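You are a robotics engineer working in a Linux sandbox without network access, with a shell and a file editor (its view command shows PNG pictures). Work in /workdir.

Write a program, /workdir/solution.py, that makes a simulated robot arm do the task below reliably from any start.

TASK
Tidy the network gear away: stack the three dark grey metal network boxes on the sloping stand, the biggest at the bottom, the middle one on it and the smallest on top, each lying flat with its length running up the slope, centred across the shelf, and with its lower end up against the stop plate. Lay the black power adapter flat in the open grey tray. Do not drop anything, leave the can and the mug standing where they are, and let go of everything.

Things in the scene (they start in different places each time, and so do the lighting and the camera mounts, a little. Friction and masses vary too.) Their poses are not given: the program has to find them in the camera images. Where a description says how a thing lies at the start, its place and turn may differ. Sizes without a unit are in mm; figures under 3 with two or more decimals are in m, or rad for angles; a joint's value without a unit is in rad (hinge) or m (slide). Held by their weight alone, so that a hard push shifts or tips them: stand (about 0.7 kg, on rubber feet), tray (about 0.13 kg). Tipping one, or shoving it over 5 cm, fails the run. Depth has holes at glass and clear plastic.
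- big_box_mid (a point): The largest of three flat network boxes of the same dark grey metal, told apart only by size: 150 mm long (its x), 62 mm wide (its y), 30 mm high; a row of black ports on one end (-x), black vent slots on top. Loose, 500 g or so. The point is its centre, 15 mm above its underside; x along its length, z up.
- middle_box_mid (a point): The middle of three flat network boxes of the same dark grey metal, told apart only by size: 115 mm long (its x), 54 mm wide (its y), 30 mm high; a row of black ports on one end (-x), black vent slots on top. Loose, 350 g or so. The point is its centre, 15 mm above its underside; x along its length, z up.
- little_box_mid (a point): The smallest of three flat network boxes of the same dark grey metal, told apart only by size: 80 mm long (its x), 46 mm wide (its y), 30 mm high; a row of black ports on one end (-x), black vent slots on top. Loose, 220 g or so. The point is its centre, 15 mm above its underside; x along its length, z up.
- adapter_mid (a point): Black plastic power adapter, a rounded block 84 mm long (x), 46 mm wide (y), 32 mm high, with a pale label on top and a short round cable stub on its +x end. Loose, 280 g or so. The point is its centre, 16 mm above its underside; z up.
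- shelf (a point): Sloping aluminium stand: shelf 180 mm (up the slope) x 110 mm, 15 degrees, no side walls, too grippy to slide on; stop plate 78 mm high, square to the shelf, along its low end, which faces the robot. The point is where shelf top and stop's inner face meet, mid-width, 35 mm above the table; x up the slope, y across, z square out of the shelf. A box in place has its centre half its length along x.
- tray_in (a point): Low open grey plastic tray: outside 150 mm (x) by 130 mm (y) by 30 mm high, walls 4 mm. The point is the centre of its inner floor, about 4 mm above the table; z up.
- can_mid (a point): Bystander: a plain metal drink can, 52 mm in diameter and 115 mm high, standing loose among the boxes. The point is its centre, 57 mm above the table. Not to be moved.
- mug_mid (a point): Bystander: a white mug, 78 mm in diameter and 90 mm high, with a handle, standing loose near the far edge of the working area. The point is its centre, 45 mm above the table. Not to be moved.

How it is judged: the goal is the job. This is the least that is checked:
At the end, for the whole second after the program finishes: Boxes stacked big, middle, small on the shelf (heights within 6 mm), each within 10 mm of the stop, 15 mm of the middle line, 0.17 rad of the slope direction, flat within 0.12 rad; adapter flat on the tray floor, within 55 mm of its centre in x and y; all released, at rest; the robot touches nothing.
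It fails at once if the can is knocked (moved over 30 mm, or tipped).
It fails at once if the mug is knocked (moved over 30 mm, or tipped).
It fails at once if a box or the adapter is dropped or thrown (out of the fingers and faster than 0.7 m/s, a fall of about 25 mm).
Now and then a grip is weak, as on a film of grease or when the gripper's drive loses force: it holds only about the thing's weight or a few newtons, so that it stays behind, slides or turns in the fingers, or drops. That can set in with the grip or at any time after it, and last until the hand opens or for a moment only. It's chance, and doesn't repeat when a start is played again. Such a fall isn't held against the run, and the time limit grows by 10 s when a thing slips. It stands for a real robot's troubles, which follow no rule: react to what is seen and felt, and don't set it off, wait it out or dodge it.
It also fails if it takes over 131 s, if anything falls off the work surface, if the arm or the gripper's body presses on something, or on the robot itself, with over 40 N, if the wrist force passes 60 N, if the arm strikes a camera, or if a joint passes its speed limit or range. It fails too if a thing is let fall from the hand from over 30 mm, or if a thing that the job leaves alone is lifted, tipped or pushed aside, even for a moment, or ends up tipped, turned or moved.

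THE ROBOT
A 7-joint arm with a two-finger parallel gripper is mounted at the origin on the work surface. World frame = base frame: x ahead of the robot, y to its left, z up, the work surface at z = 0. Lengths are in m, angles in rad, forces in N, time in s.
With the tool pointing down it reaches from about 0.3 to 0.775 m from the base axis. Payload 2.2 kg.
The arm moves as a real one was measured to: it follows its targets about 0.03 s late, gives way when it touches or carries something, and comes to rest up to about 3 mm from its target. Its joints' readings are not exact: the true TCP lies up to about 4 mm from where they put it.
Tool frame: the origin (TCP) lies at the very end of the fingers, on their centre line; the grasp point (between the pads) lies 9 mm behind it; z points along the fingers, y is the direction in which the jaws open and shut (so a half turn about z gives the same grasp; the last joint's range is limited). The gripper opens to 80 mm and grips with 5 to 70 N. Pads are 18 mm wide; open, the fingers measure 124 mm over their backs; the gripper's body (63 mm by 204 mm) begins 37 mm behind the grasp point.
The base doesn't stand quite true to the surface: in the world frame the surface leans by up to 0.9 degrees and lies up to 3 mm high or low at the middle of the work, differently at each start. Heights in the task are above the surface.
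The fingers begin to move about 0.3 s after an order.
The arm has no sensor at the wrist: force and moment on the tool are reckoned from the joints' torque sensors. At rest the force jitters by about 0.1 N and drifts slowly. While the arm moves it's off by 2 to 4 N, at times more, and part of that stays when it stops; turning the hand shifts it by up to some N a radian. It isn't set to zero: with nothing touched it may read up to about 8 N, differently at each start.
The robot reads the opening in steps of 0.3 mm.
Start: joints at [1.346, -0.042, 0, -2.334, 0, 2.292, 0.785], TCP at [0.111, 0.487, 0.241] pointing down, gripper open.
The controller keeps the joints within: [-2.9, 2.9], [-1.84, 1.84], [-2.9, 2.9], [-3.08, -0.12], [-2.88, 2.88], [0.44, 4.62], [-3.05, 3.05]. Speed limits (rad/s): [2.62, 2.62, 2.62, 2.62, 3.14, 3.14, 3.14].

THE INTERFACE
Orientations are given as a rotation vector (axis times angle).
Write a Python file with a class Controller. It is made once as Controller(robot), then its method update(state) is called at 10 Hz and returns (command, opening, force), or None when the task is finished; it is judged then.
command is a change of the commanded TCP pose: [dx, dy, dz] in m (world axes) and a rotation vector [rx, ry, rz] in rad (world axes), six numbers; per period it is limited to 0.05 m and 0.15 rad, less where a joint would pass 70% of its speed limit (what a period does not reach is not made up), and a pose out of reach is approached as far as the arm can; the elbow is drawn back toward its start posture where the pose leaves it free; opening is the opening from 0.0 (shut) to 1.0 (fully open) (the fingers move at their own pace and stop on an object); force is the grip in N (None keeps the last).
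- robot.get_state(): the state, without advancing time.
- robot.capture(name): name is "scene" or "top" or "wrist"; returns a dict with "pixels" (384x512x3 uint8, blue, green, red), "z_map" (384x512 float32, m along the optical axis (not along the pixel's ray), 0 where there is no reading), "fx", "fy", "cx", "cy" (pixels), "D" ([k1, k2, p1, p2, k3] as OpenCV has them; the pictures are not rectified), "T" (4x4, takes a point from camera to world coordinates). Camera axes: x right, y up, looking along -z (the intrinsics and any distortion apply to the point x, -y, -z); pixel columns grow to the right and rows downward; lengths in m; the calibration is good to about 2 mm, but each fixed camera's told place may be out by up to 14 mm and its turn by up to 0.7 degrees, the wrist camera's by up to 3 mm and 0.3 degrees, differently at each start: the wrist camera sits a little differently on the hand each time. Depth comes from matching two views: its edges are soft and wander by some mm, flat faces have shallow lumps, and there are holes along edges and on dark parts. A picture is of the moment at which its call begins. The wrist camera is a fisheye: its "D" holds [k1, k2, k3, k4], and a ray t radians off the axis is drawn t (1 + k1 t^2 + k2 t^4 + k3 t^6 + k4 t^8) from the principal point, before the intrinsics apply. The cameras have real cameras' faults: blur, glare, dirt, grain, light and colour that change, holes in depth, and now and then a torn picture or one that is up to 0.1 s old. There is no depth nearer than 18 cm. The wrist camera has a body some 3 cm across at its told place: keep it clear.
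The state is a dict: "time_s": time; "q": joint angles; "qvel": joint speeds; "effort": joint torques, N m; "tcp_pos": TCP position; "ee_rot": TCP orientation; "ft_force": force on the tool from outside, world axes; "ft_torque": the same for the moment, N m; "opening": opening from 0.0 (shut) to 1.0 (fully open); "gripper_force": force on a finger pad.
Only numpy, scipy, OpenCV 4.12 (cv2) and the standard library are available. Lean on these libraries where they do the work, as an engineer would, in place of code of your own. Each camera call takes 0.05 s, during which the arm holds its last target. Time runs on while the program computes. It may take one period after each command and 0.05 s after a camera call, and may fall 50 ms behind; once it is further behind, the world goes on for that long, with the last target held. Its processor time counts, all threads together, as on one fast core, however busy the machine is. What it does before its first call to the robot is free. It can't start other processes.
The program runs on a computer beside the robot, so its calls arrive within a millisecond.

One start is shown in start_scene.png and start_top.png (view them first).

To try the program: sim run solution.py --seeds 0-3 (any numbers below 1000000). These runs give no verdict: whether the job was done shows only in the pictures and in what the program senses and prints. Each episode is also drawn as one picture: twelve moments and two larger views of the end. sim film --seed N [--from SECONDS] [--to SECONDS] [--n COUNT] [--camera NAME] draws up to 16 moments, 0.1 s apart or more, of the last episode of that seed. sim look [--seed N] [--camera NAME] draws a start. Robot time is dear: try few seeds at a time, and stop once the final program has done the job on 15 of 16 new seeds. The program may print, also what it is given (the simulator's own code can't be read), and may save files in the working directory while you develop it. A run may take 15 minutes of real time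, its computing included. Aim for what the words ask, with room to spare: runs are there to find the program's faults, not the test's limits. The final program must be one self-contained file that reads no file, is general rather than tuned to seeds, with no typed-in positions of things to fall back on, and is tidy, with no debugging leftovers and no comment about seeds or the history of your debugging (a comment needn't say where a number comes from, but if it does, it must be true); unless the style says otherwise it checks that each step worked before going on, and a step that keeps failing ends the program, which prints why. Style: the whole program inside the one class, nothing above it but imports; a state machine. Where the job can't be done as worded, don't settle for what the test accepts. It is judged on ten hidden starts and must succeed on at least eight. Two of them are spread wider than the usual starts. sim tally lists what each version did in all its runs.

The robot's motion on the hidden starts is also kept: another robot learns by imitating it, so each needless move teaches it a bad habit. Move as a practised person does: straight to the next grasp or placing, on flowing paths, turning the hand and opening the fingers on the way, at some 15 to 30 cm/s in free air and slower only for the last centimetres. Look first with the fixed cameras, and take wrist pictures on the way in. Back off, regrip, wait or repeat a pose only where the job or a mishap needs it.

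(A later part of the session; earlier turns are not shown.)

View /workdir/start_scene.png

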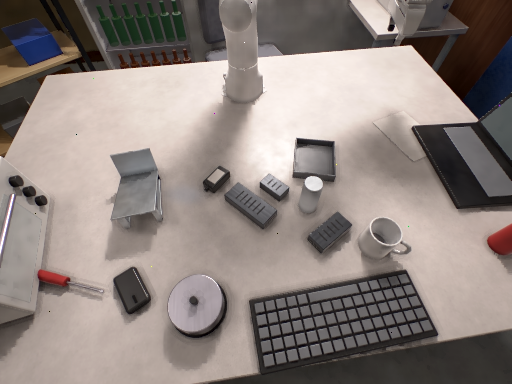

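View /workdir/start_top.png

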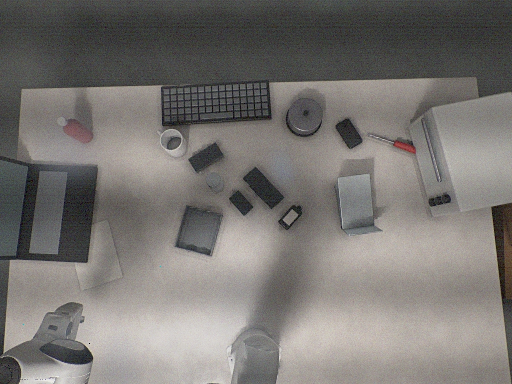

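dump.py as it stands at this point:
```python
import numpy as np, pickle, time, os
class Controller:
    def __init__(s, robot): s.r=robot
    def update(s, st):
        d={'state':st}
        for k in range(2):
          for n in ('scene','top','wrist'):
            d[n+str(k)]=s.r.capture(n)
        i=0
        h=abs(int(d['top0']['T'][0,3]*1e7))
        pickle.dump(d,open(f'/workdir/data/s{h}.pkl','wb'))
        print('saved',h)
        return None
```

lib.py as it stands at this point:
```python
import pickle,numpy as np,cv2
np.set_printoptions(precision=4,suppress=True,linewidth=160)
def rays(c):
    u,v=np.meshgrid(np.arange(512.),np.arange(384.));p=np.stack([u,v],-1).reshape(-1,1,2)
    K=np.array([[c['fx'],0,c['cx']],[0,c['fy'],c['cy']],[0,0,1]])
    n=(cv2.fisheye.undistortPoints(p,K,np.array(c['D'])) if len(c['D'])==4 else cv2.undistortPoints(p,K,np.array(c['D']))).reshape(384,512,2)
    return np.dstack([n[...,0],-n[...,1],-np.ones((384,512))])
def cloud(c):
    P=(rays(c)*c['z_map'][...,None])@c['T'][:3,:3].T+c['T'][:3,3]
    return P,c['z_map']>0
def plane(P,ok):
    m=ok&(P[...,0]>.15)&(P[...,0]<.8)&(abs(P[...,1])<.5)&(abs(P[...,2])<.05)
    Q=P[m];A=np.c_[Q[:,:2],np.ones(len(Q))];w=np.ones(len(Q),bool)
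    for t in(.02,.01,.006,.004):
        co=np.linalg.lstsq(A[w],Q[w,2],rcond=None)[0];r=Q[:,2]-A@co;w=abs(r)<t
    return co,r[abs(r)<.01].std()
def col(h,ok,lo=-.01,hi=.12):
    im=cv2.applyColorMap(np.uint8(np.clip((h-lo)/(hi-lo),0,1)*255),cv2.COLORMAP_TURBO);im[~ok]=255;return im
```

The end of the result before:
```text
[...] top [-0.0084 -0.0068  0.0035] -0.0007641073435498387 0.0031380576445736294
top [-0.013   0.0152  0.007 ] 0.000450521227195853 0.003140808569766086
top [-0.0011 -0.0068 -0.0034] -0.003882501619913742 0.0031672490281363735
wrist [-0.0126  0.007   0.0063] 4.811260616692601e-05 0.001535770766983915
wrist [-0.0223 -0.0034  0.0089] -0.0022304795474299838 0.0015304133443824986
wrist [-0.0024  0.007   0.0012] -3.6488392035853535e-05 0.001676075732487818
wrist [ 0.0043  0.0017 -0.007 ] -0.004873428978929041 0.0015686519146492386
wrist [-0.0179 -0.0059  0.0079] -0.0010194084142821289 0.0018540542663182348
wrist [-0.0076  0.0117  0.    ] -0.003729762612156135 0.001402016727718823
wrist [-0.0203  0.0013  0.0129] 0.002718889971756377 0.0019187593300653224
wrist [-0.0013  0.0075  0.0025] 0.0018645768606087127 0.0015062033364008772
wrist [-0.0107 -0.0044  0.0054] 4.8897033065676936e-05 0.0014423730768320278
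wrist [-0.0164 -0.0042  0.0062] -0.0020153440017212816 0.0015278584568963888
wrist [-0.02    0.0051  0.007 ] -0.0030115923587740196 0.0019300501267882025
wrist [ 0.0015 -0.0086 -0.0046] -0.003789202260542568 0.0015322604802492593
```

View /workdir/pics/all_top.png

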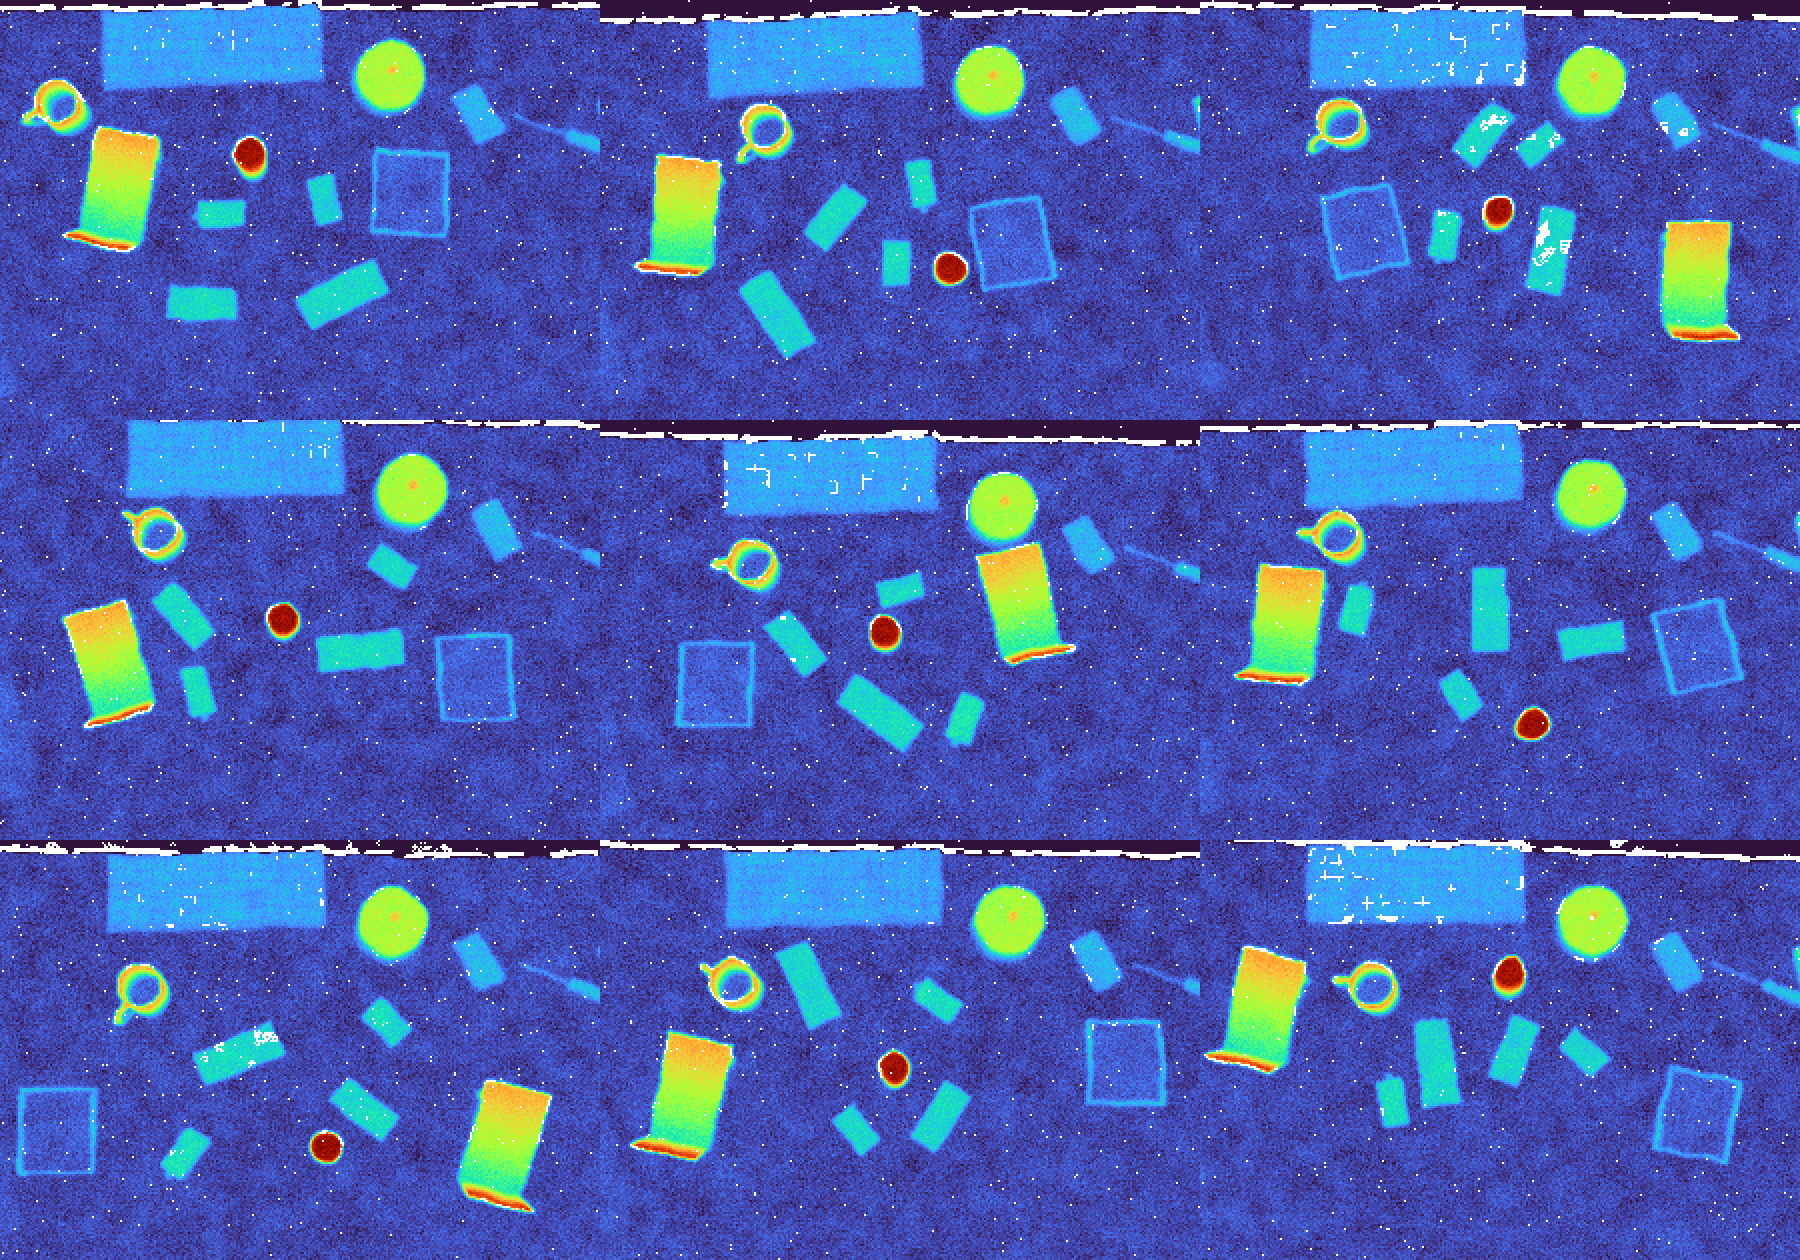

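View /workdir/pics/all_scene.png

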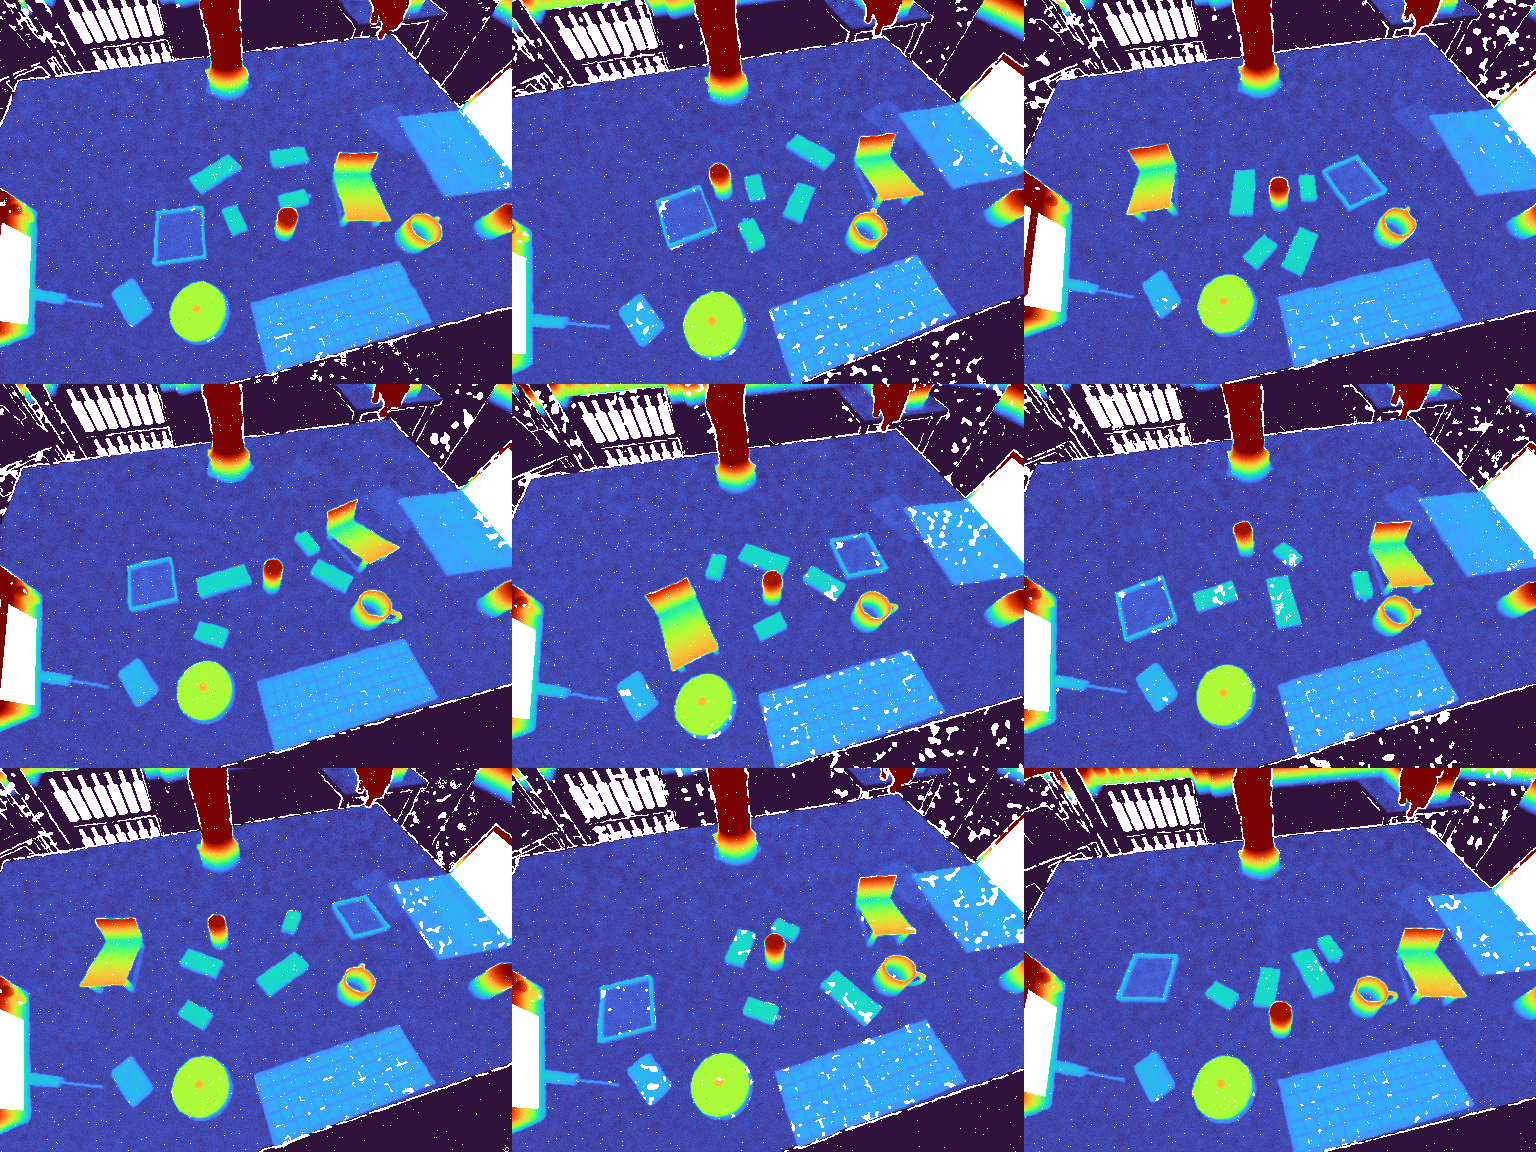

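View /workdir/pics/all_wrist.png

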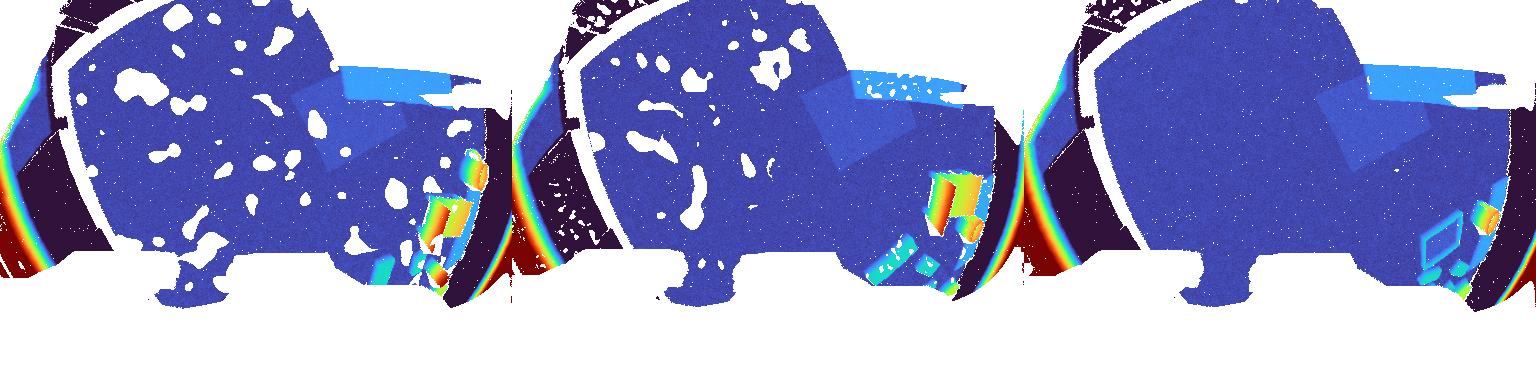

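```bash
cd /workdir; cat > probe.py <<'E'
import numpy as np
class Controller:
    def __init__(s, robot): s.r=robot; s.k=0; s.c=None
    def update(s, st):
        if s.c is None: s.c=st['tcp_pos'].copy()
        k=s.k; s.k+=1
        print(k,round(st['time_s'],3),np.round((st['tcp_pos']-s.c)*1e3,1),np.round(st['ft_force'],1),np.round(st['qvel'][[0,1,3]],2),round(st['opening'],3))
        d=np.zeros(6)
        if k<16: d[:2]=np.array([.02,-.015])*min(1,(k+1)/4,(16-k)/4)
        if k in(7,10): s.r.capture('wrist')
        if 24<=k<34: d[2]=-.002
        if 34<=k<46: d[0]=-.001
        if k>52: return None
        s.c+=d[:3]
        return d,(1 if k<20 or k>40 else .3),40
E
sim run probe.py --seeds 0
cat > dump.py <<'E'
import numpy as np, pickle
class Controller:
    def __init__(s, robot): s.r=robot
    def update(s, st):
        d={'state':st}
        for k in range(3):
          for n in ('scene','top'):
            d[n+str(k)]=s.r.capture(n)
        d['wrist0']=s.r.capture('wrist')
        h=abs(int(d['top0']['T'][0,3]*1e7))
        pickle.dump(d,open(f'/workdir/data/s{h}.pkl','wb'))
        print('saved',h)
        return None
E
sim run dump.py --seeds 12-41 | awk '/^seed/{s=$2+0} /saved/{system("mv data/s"$2".pkl data/start"s".pkl")}'; ls data | wc -l
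```

```text
seed 0: ran (6.7 s)
  peaks (forces smoothed over 0.04 s; joint_speed as a share of its limit): {'wrist_N': 3.77, 'joint_speed': 0.22}
  printed:
    0 0.0 [0. 0. 0.] [ 2.7  3.  -4.9] [-0. -0. -0.] 0.999
    1 0.1 [-3.   3.  -0.2] [ 1.4  3.5 -4.5] [-0.05 -0.02 -0.03] 0.999
    2 0.2 [-4.2  4.9 -0.8] [-1.2  4.3 -5.8] [-0.15 -0.14 -0.16] 0.999
    3 0.3 [-4.   5.3 -0.4] [-0.5  1.4 -5.1] [-0.21 -0.22 -0.25] 0.999
    4 0.4 [-5.1  5.9  0.1] [ 1.1  3.2 -4.5] [-0.26 -0.24 -0.27] 0.999
    5 0.5 [-3.8  4.7  0.2] [ 1.6  3.  -6.7] [-0.28 -0.2  -0.23] 0.999
    6 0.6 [-3.7  4.5  0. ] [ 1.8  3.6 -6.9] [-0.26 -0.15 -0.17] 0.999
    7 0.7 [-4.4  4.8 -0.1] [ 0.5  4.4 -6.3] [-0.28 -0.12 -0.13] 0.999
    8 0.85 [-6.6  6.2  0.1] [ 0.1  6.1 -4.4] [-0.16 -0.04 -0.05] 0.999
    9 0.95 [-7.4  7.  -0.4] [ 0.6  4.1 -5.4] [-0.38 -0.05 -0.05] 0.999
    10 1.05 [-2.6  3.4 -0.2] [ 2.9  3.6 -6.2] [-0.37 -0.03 -0.01] 0.999
    11 1.2 [-7.1  5.9  0.2] [-0.   6.7 -6.1] [-0.12 -0.    0.  ] 0.999
    12 1.3 [-9.6  6.7  0.2] [-1.   4.8 -4.1] [-0.41  0.04  0.07] 0.999
    13 1.4 [-4.   1.5  0.7] [ 2.6  5.2 -7.2] [-0.4   0.12  0.14] 0.999
    14 1.5 [-1.2 -0.6  0.6] [ 2.7  4.  -5.9] [-0.21  0.12  0.12] 0.999
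    15 1.6 [-2.1  1.1  0.1] [ 1.3  5.3 -6.1] [-0.15  0.09  0.09] 0.999
    16 1.7 [-0.9  0.6 -0.1] [ 1.6  4.7 -6.4] [-0.14  0.04  0.05] 0.999
    17 1.8 [ 1.7 -1.6  0.1] [ 3.1  4.1 -7. ] [-0.09  0.    0.  ] 0.999
    18 1.9 [0.2 0.1 0.2] [ 3.3  4.7 -7.2] [-0.07 -0.   -0.  ] 0.999
    19 2.0 [-0.4  0.8  0.3] [ 3.6  4.9 -7.5] [-0.11  0.    0.  ] 0.999
    20 2.1 [ 0.4 -0.2  0.4] [ 3.3  4.7 -8. ] [-0.11  0.   -0.  ] 0.999
    21 2.2 [ 0.4 -0.1  0.4] [ 3.1  5.2 -8.1] [-0.08  0.    0.  ] 0.999
    22 2.3 [0.  0.3 0.4] [ 2.4  5.4 -8. ] [-0.08  0.   -0.  ] 0.999
    23 2.4 [0.1 0.2 0.3] [ 2.5  5.3 -8.2] [-0.09  0.   -0.  ] 0.999
    24 2.5 [ 0.2 -0.   0.4] [ 2.5  5.1 -8.1] [-0.08  0.   -0.  ] 0.925
    25 2.6 [ 0.1 -0.   1.8] [ 2.9  5.2 -7.6] [-0.08  0.03 -0.  ] 0.806
    26 2.7 [-0.2 -0.1  1.5] [ 2.8  4.7 -7.5] [-0.08  0.05 -0.02] 0.68
    27 2.8 [0.1 0.  1.2] [ 2.7  4.3 -7. ] [-0.07  0.04 -0.03] 0.557
    28 2.9 [ 0.  -0.1  1.2] [ 2.8  3.9 -6.5] [-0.07  0.03 -0.02] 0.435
    29 3.0 [-0.  -0.1  1.4] [ 3.1  4.2 -6.2] [-0.07  0.03 -0.02] 0.327
    30 3.1 [-0.  -0.1  1.4] [ 4.   4.5 -6.4] [-0.07  0.04 -0.02] 0.305
    31 3.2 [-0.  -0.1  1.3] [ 3.6  3.5 -6.4] [-0.06  0.04 -0.02] 0.301
    32 3.3 [-0.  -0.1  1.3] [ 3.3  3.7 -5.8] [-0.06  0.04 -0.02] 0.301
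    33 3.4 [-0.  -0.1  1.4] [ 2.6  3.5 -5.3] [-0.06  0.03 -0.02] 0.301
    34 3.5 [-0.  -0.1  1.4] [ 1.7  4.3 -4.8] [-0.06  0.04 -0.02] 0.301
    35 3.6 [ 0.6 -0.   0. ] [ 1.4  4.  -5.5] [-0.05 -0.   -0.02] 0.301
    36 3.7 [ 1.   0.5 -0.2] [ 1.8  4.1 -5.8] [-0.04  0.   -0.01] 0.301
    37 3.8 [ 1.2  0.7 -0.3] [ 2.   3.8 -6.1] [-0.04 -0.02 -0.02] 0.301
    38 3.9 [ 1.2  0.5 -0.3] [ 2.2  3.4 -6.2] [-0.04 -0.03 -0.03] 0.301
    39 4.0 [ 1.2  0.4 -0.2] [ 1.6  4.2 -6. ] [-0.04 -0.02 -0.02] 0.301
    40 4.1 [ 1.1  0.5 -0.2] [ 1.8  4.4 -6.1] [-0.04 -0.02 -0.02] 0.301
    41 4.2 [ 1.2  0.5 -0.3] [ 2.2  4.8 -5.9] [-0.04 -0.02 -0.03] 0.301
    42 4.3 [ 1.2  0.5 -0.2] [ 3.   4.4 -6.5] [-0.04 -0.02 -0.03] 0.301
    43 4.4 [ 1.2  0.5 -0.2] [ 2.2  4.1 -7. ] [-0.03 -0.02 -0.03] 0.301
    44 4.5 [ 1.1  0.5 -0.2] [ 2.8  3.9 -6.5] [-0.03 -0.02 -0.03] 0.301
    45 4.6 [ 1.1  0.5 -0.2] [ 2.6  3.9 -6.4] [-0.03 -0.02 -0.02] 0.375
    46 4.7 [ 1.2  0.5 -0.2] [ 2.1  4.2 -6.2] [-0.03 -0.02 -0.02] 0.494
    47 4.8 [ 0.6  0.5 -0.2] [ 2.1  4.  -6.6] [-0.03 -0.   -0.  ] 0.62
    48 4.9 [ 0.7  0.4 -0.1] [ 2.1  4.  -6.6] [-0.03  0.    0.  ] 0.743
    49 5.0 [ 0.8  0.3 -0.1] [ 1.8  4.  -6.7] [-0.03 -0.   -0.  ] 0.865
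    50 5.1 [ 0.7  0.4 -0.1] [ 1.9  3.8 -6.7] [-0.03  0.    0.  ] 0.973
    51 5.2 [ 0.7  0.4 -0.1] [ 1.7  3.8 -6.7] [-0.03  0.    0.  ] 0.995
    52 5.3 [ 0.7  0.4 -0.1] [ 1.9  3.8 -6.7] [-0.03  0.    0.  ] 0.999
    53 5.4 [ 0.7  0.4 -0.1] [ 1.8  3.9 -6.7] [-0.03  0.   -0.  ] 0.999
seed 0 drawn, picture: /workdir/pics/film_13_0.png
1 run
42
```

```bash
cd /workdir; cat > per.py <<'E'
from types import SimpleNamespace
import cv2, numpy as np
from scipy import ndimage
from scipy.optimize import least_squares
from scipy.spatial.transform import Rotation
class C:
    CELL=.003; CORNER=np.array([.10,-.66]); GRID=(280,440)
    SLOPE=np.radians(15)
    rays={}
    @staticmethod
    def _pose(xyz=(0,0,0),yaw=0.,pitch=0.,roll=0.):
        T=np.eye(4);T[:3,:3]=Rotation.from_euler('ZYX',[yaw,pitch,roll]).as_matrix();T[:3,3]=xyz;return T
    @staticmethod
    def _apply(T,p): return p@T[:3,:3].T.astype(p.dtype)+T[:3,3].astype(p.dtype)
    def view(s,name,shots):
        c=shots[0]
        if name not in s.rays:
            import lib; s.rays[name]=lib.rays(c).astype(np.float32)
        z=np.stack([x['z_map'] for x in shots])
        if len(z)==3:
            mid=z.sum(0)-z.max(0)-z.min(0); z=np.where(mid>.1,mid,z.max(0))
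        else: z=z[0]
        ok=z>0
        return SimpleNamespace(eye=c['T'][:3,3],points=s._apply(c['T'],s.rays[name][ok]*z[ok][:,None]),grey=cv2.cvtColor(c['pixels'],cv2.COLOR_BGR2GRAY)[ok])
    def table(s,p):
        p=p[::7];p=p[(p[:,0]>.15)&(p[:,0]<.75)&(abs(p[:,1])<.45)&(abs(p[:,2])<.05)].astype(float)
        A=np.c_[p[:,0]-.5,p[:,1],np.ones(len(p))];co=np.array([0,0,np.median(p[:,2])])
        for t in(.015,.008,.005,.004):
            w=abs(p[:,2]-A@co)<t;co=np.linalg.lstsq(A[w],p[w,2],rcond=None)[0]
        return s._pose((.5,0,co[2]),0,-co[0],co[1])@s._pose((-.5,0,0))
    def hmap(s,p):
        ij=np.rint((p[:,:2]-s.CORNER)/s.CELL).astype(int)
        k=(ij>=0).all(1)&(ij<s.GRID).all(1)&(p[:,2]>-.02)&(p[:,2]<.2)
        h=np.full(s.GRID,-1,np.float32);np.maximum.at(h.reshape(-1),ij[k,0]*s.GRID[1]+ij[k,1],p[k,2])
        seen=(h>-1).astype(np.float32);n=cv2.blur(seen,(3,3))
        return np.where(seen>0,h,np.where(n>.2,cv2.blur(h*seen,(3,3))/np.maximum(n,.1),np.nan)).astype(np.float32)
    def register(s,h,ref):
        # returns map<-h frame
        ok=np.isfinite(h)
        def prep(a):
            idx=ndimage.distance_transform_edt(np.isnan(a),return_distances=False,return_indices=True)
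            return np.clip(a[tuple(idx)],.004,.05)
        a,b=prep(h),prep(ref)
        win=np.s_[50:225,60:380];m=20
        r=cv2.matchTemplate(a[30:245,40:400],b[win],cv2.TM_CCOEFF_NORMED);_,sc,_,at=cv2.minMaxLoc(r)
        W=np.float32([[1,0,at[0]+40],[0,1,at[1]+30]])
        cc,W=cv2.findTransformECC(b[win],a,W,cv2.MOTION_EUCLIDEAN,(3,15,1e-4),np.uint8(ok),5)
        R=W[::-1,1::-1].astype(float);t=W[::-1,2]
        T=np.eye(4);T[:2,:2]=R;T[:2,3]=s.CORNER+t*s.CELL-R@(s.CORNER+np.array([50,60])*s.CELL)
        return np.linalg.inv(T),sc,cc
if __name__=='__main__':
    from lib import *
    import time
    s=C();ims=[]
    for i in range(42):
        d=pickle.load(open(f'data/start{i}.pkl','rb'));t0=time.process_time()
        V={n:s.view(n,[d[n+str(k)] for k in range(3) if n+str(k) in d]) for n in('top','scene')}
        H={}
        for n,v in V.items():
            v.points=s._apply(np.linalg.inv(s.table(v.points)),v.points);H[n]=s.hmap(v.points)
        T,sc,cc=s.register(H['scene'],H['top'])
        H['scene']=s.hmap(s._apply(T,V['scene'].points))
        f=np.fmin(H['top'],H['scene'])
        print(i,(s._apply(T,np.array([.5,0,0]))-[.5,0,0])*1e3,np.degrees(T[1,0]).round(2),round(sc,2),round(cc,2),round(time.process_time()-t0,2))
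        if i in(12,13,14): ims.append(np.hstack([col(np.nan_to_num(x),np.isfinite(x))[::-1,::-1] for x in(H['top'],H['scene'],f)]))
    cv2.imwrite('pics/a.png',cv2.resize(np.vstack(ims),None,fx=1.4,fy=1.4))
E
python3 per.py
```

View /workdir/pics/a.png

```text
0 [18.2916  4.0209  0.    ] -0.53 0.82 0.97 0.56
1 [-9.118 22.04   0.   ] -0.66 0.8 0.96 0.37
2 [23.2111 -7.5879  0.    ] 0.18 0.82 0.96 0.4
3 [ 5.7583 -9.4679  0.    ] -1.03 0.78 0.96 0.42
4 [5.2874 2.4213 0.    ] -0.49 0.82 0.96 0.49
5 [2.7385 5.6087 0.    ] -1.25 0.78 0.96 0.5
6 [-4.4509 -8.009   0.    ] 0.37 0.84 0.97 0.35
7 [12.1516 -7.7093  0.    ] 0.35 0.8 0.96 0.35
8 [-5.0168 -2.3231  0.    ] -0.8 0.81 0.96 0.35
9 [26.8246  2.2601  0.    ] -1.29 0.77 0.95 0.37
10 [ 0.8344 -7.6511  0.    ] 0.3 0.81 0.97 0.36
11 [-1.7233  8.4285  0.    ] -0.5 0.84 0.96 0.51
12 [6.0998 9.7201 0.    ] 0.17 0.82 0.97 0.53
13 [23.2877  6.6843  0.    ] 0.28 0.83 0.97 0.53
14 [4.1375 3.34   0.    ] 0.64 0.83 0.97 0.38
15 [10.688   4.9428  0.    ] 0.98 0.81 0.96 0.38
16 [ -8.5579 -20.2705   0.    ] -0.37 0.8 0.96 0.37
17 [-16.8535   9.0101   0.    ] -0.21 0.81 0.97 0.38
18 [7.2538 1.9246 0.    ] 1.26 0.81 0.97 0.43
19 [25.691   9.7919  0.    ] -0.31 0.82 0.96 0.41
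20 [-0.3092 -7.2357  0.    ] 0.91 0.81 0.96 0.37
21 [18.5249 16.1858  0.    ] -0.85 0.82 0.96 0.38
22 [ 14.3066 -11.9038   0.    ] 0.62 0.83 0.96 0.38
23 [  9.596  -12.6691   0.    ] -1.0 0.78 0.96 0.37
24 [-1.9713 11.136   0.    ] 0.45 0.82 0.97 0.37
25 [-0.2557  0.0723  0.    ] 1.55 0.8 0.96 0.37
26 [-10.8007  -2.7997   0.    ] -1.6 0.79 0.97 0.38
27 [  8.4887 -14.6078   0.    ] 0.47 0.81 0.96 0.38
28 [ 4.1415 -0.7742  0.    ] 1.4 0.8 0.97 0.38
29 [-9.4263  7.819   0.    ] 1.09 0.8 0.96 0.41
30 [ -9.167  -11.6992   0.    ] 1.08 0.81 0.97 0.35
31 [25.252   8.2073  0.    ] -0.25 0.8 0.96 0.37
32 [11.0622 25.3058  0.    ] -0.57 0.82 0.96 0.4
33 [6.985  1.9628 0.    ] 0.51 0.81 0.96 0.54
34 [-0.9448 -7.4058  0.    ] -0.91 0.8 0.97 0.51
35 [ 3.5292 13.1516  0.    ] 0.22 0.79 0.96 0.5
36 [  2.7525 -13.1872   0.    ] -0.03 0.8 0.95 0.51
37 [ 6.2061 -6.876   0.    ] 1.03 0.82 0.96 0.51
38 [23.9618 20.7891  0.    ] -0.74 0.79 0.96 0.5
39 [ -1.9271 -11.108    0.    ] 0.85 0.81 0.96 0.47
40 [-16.7766 -21.4835   0.    ] -0.23 0.84 0.96 0.45
41 [-8.2174  6.2849  0.    ] 0.49 0.82 0.97 0.38
```

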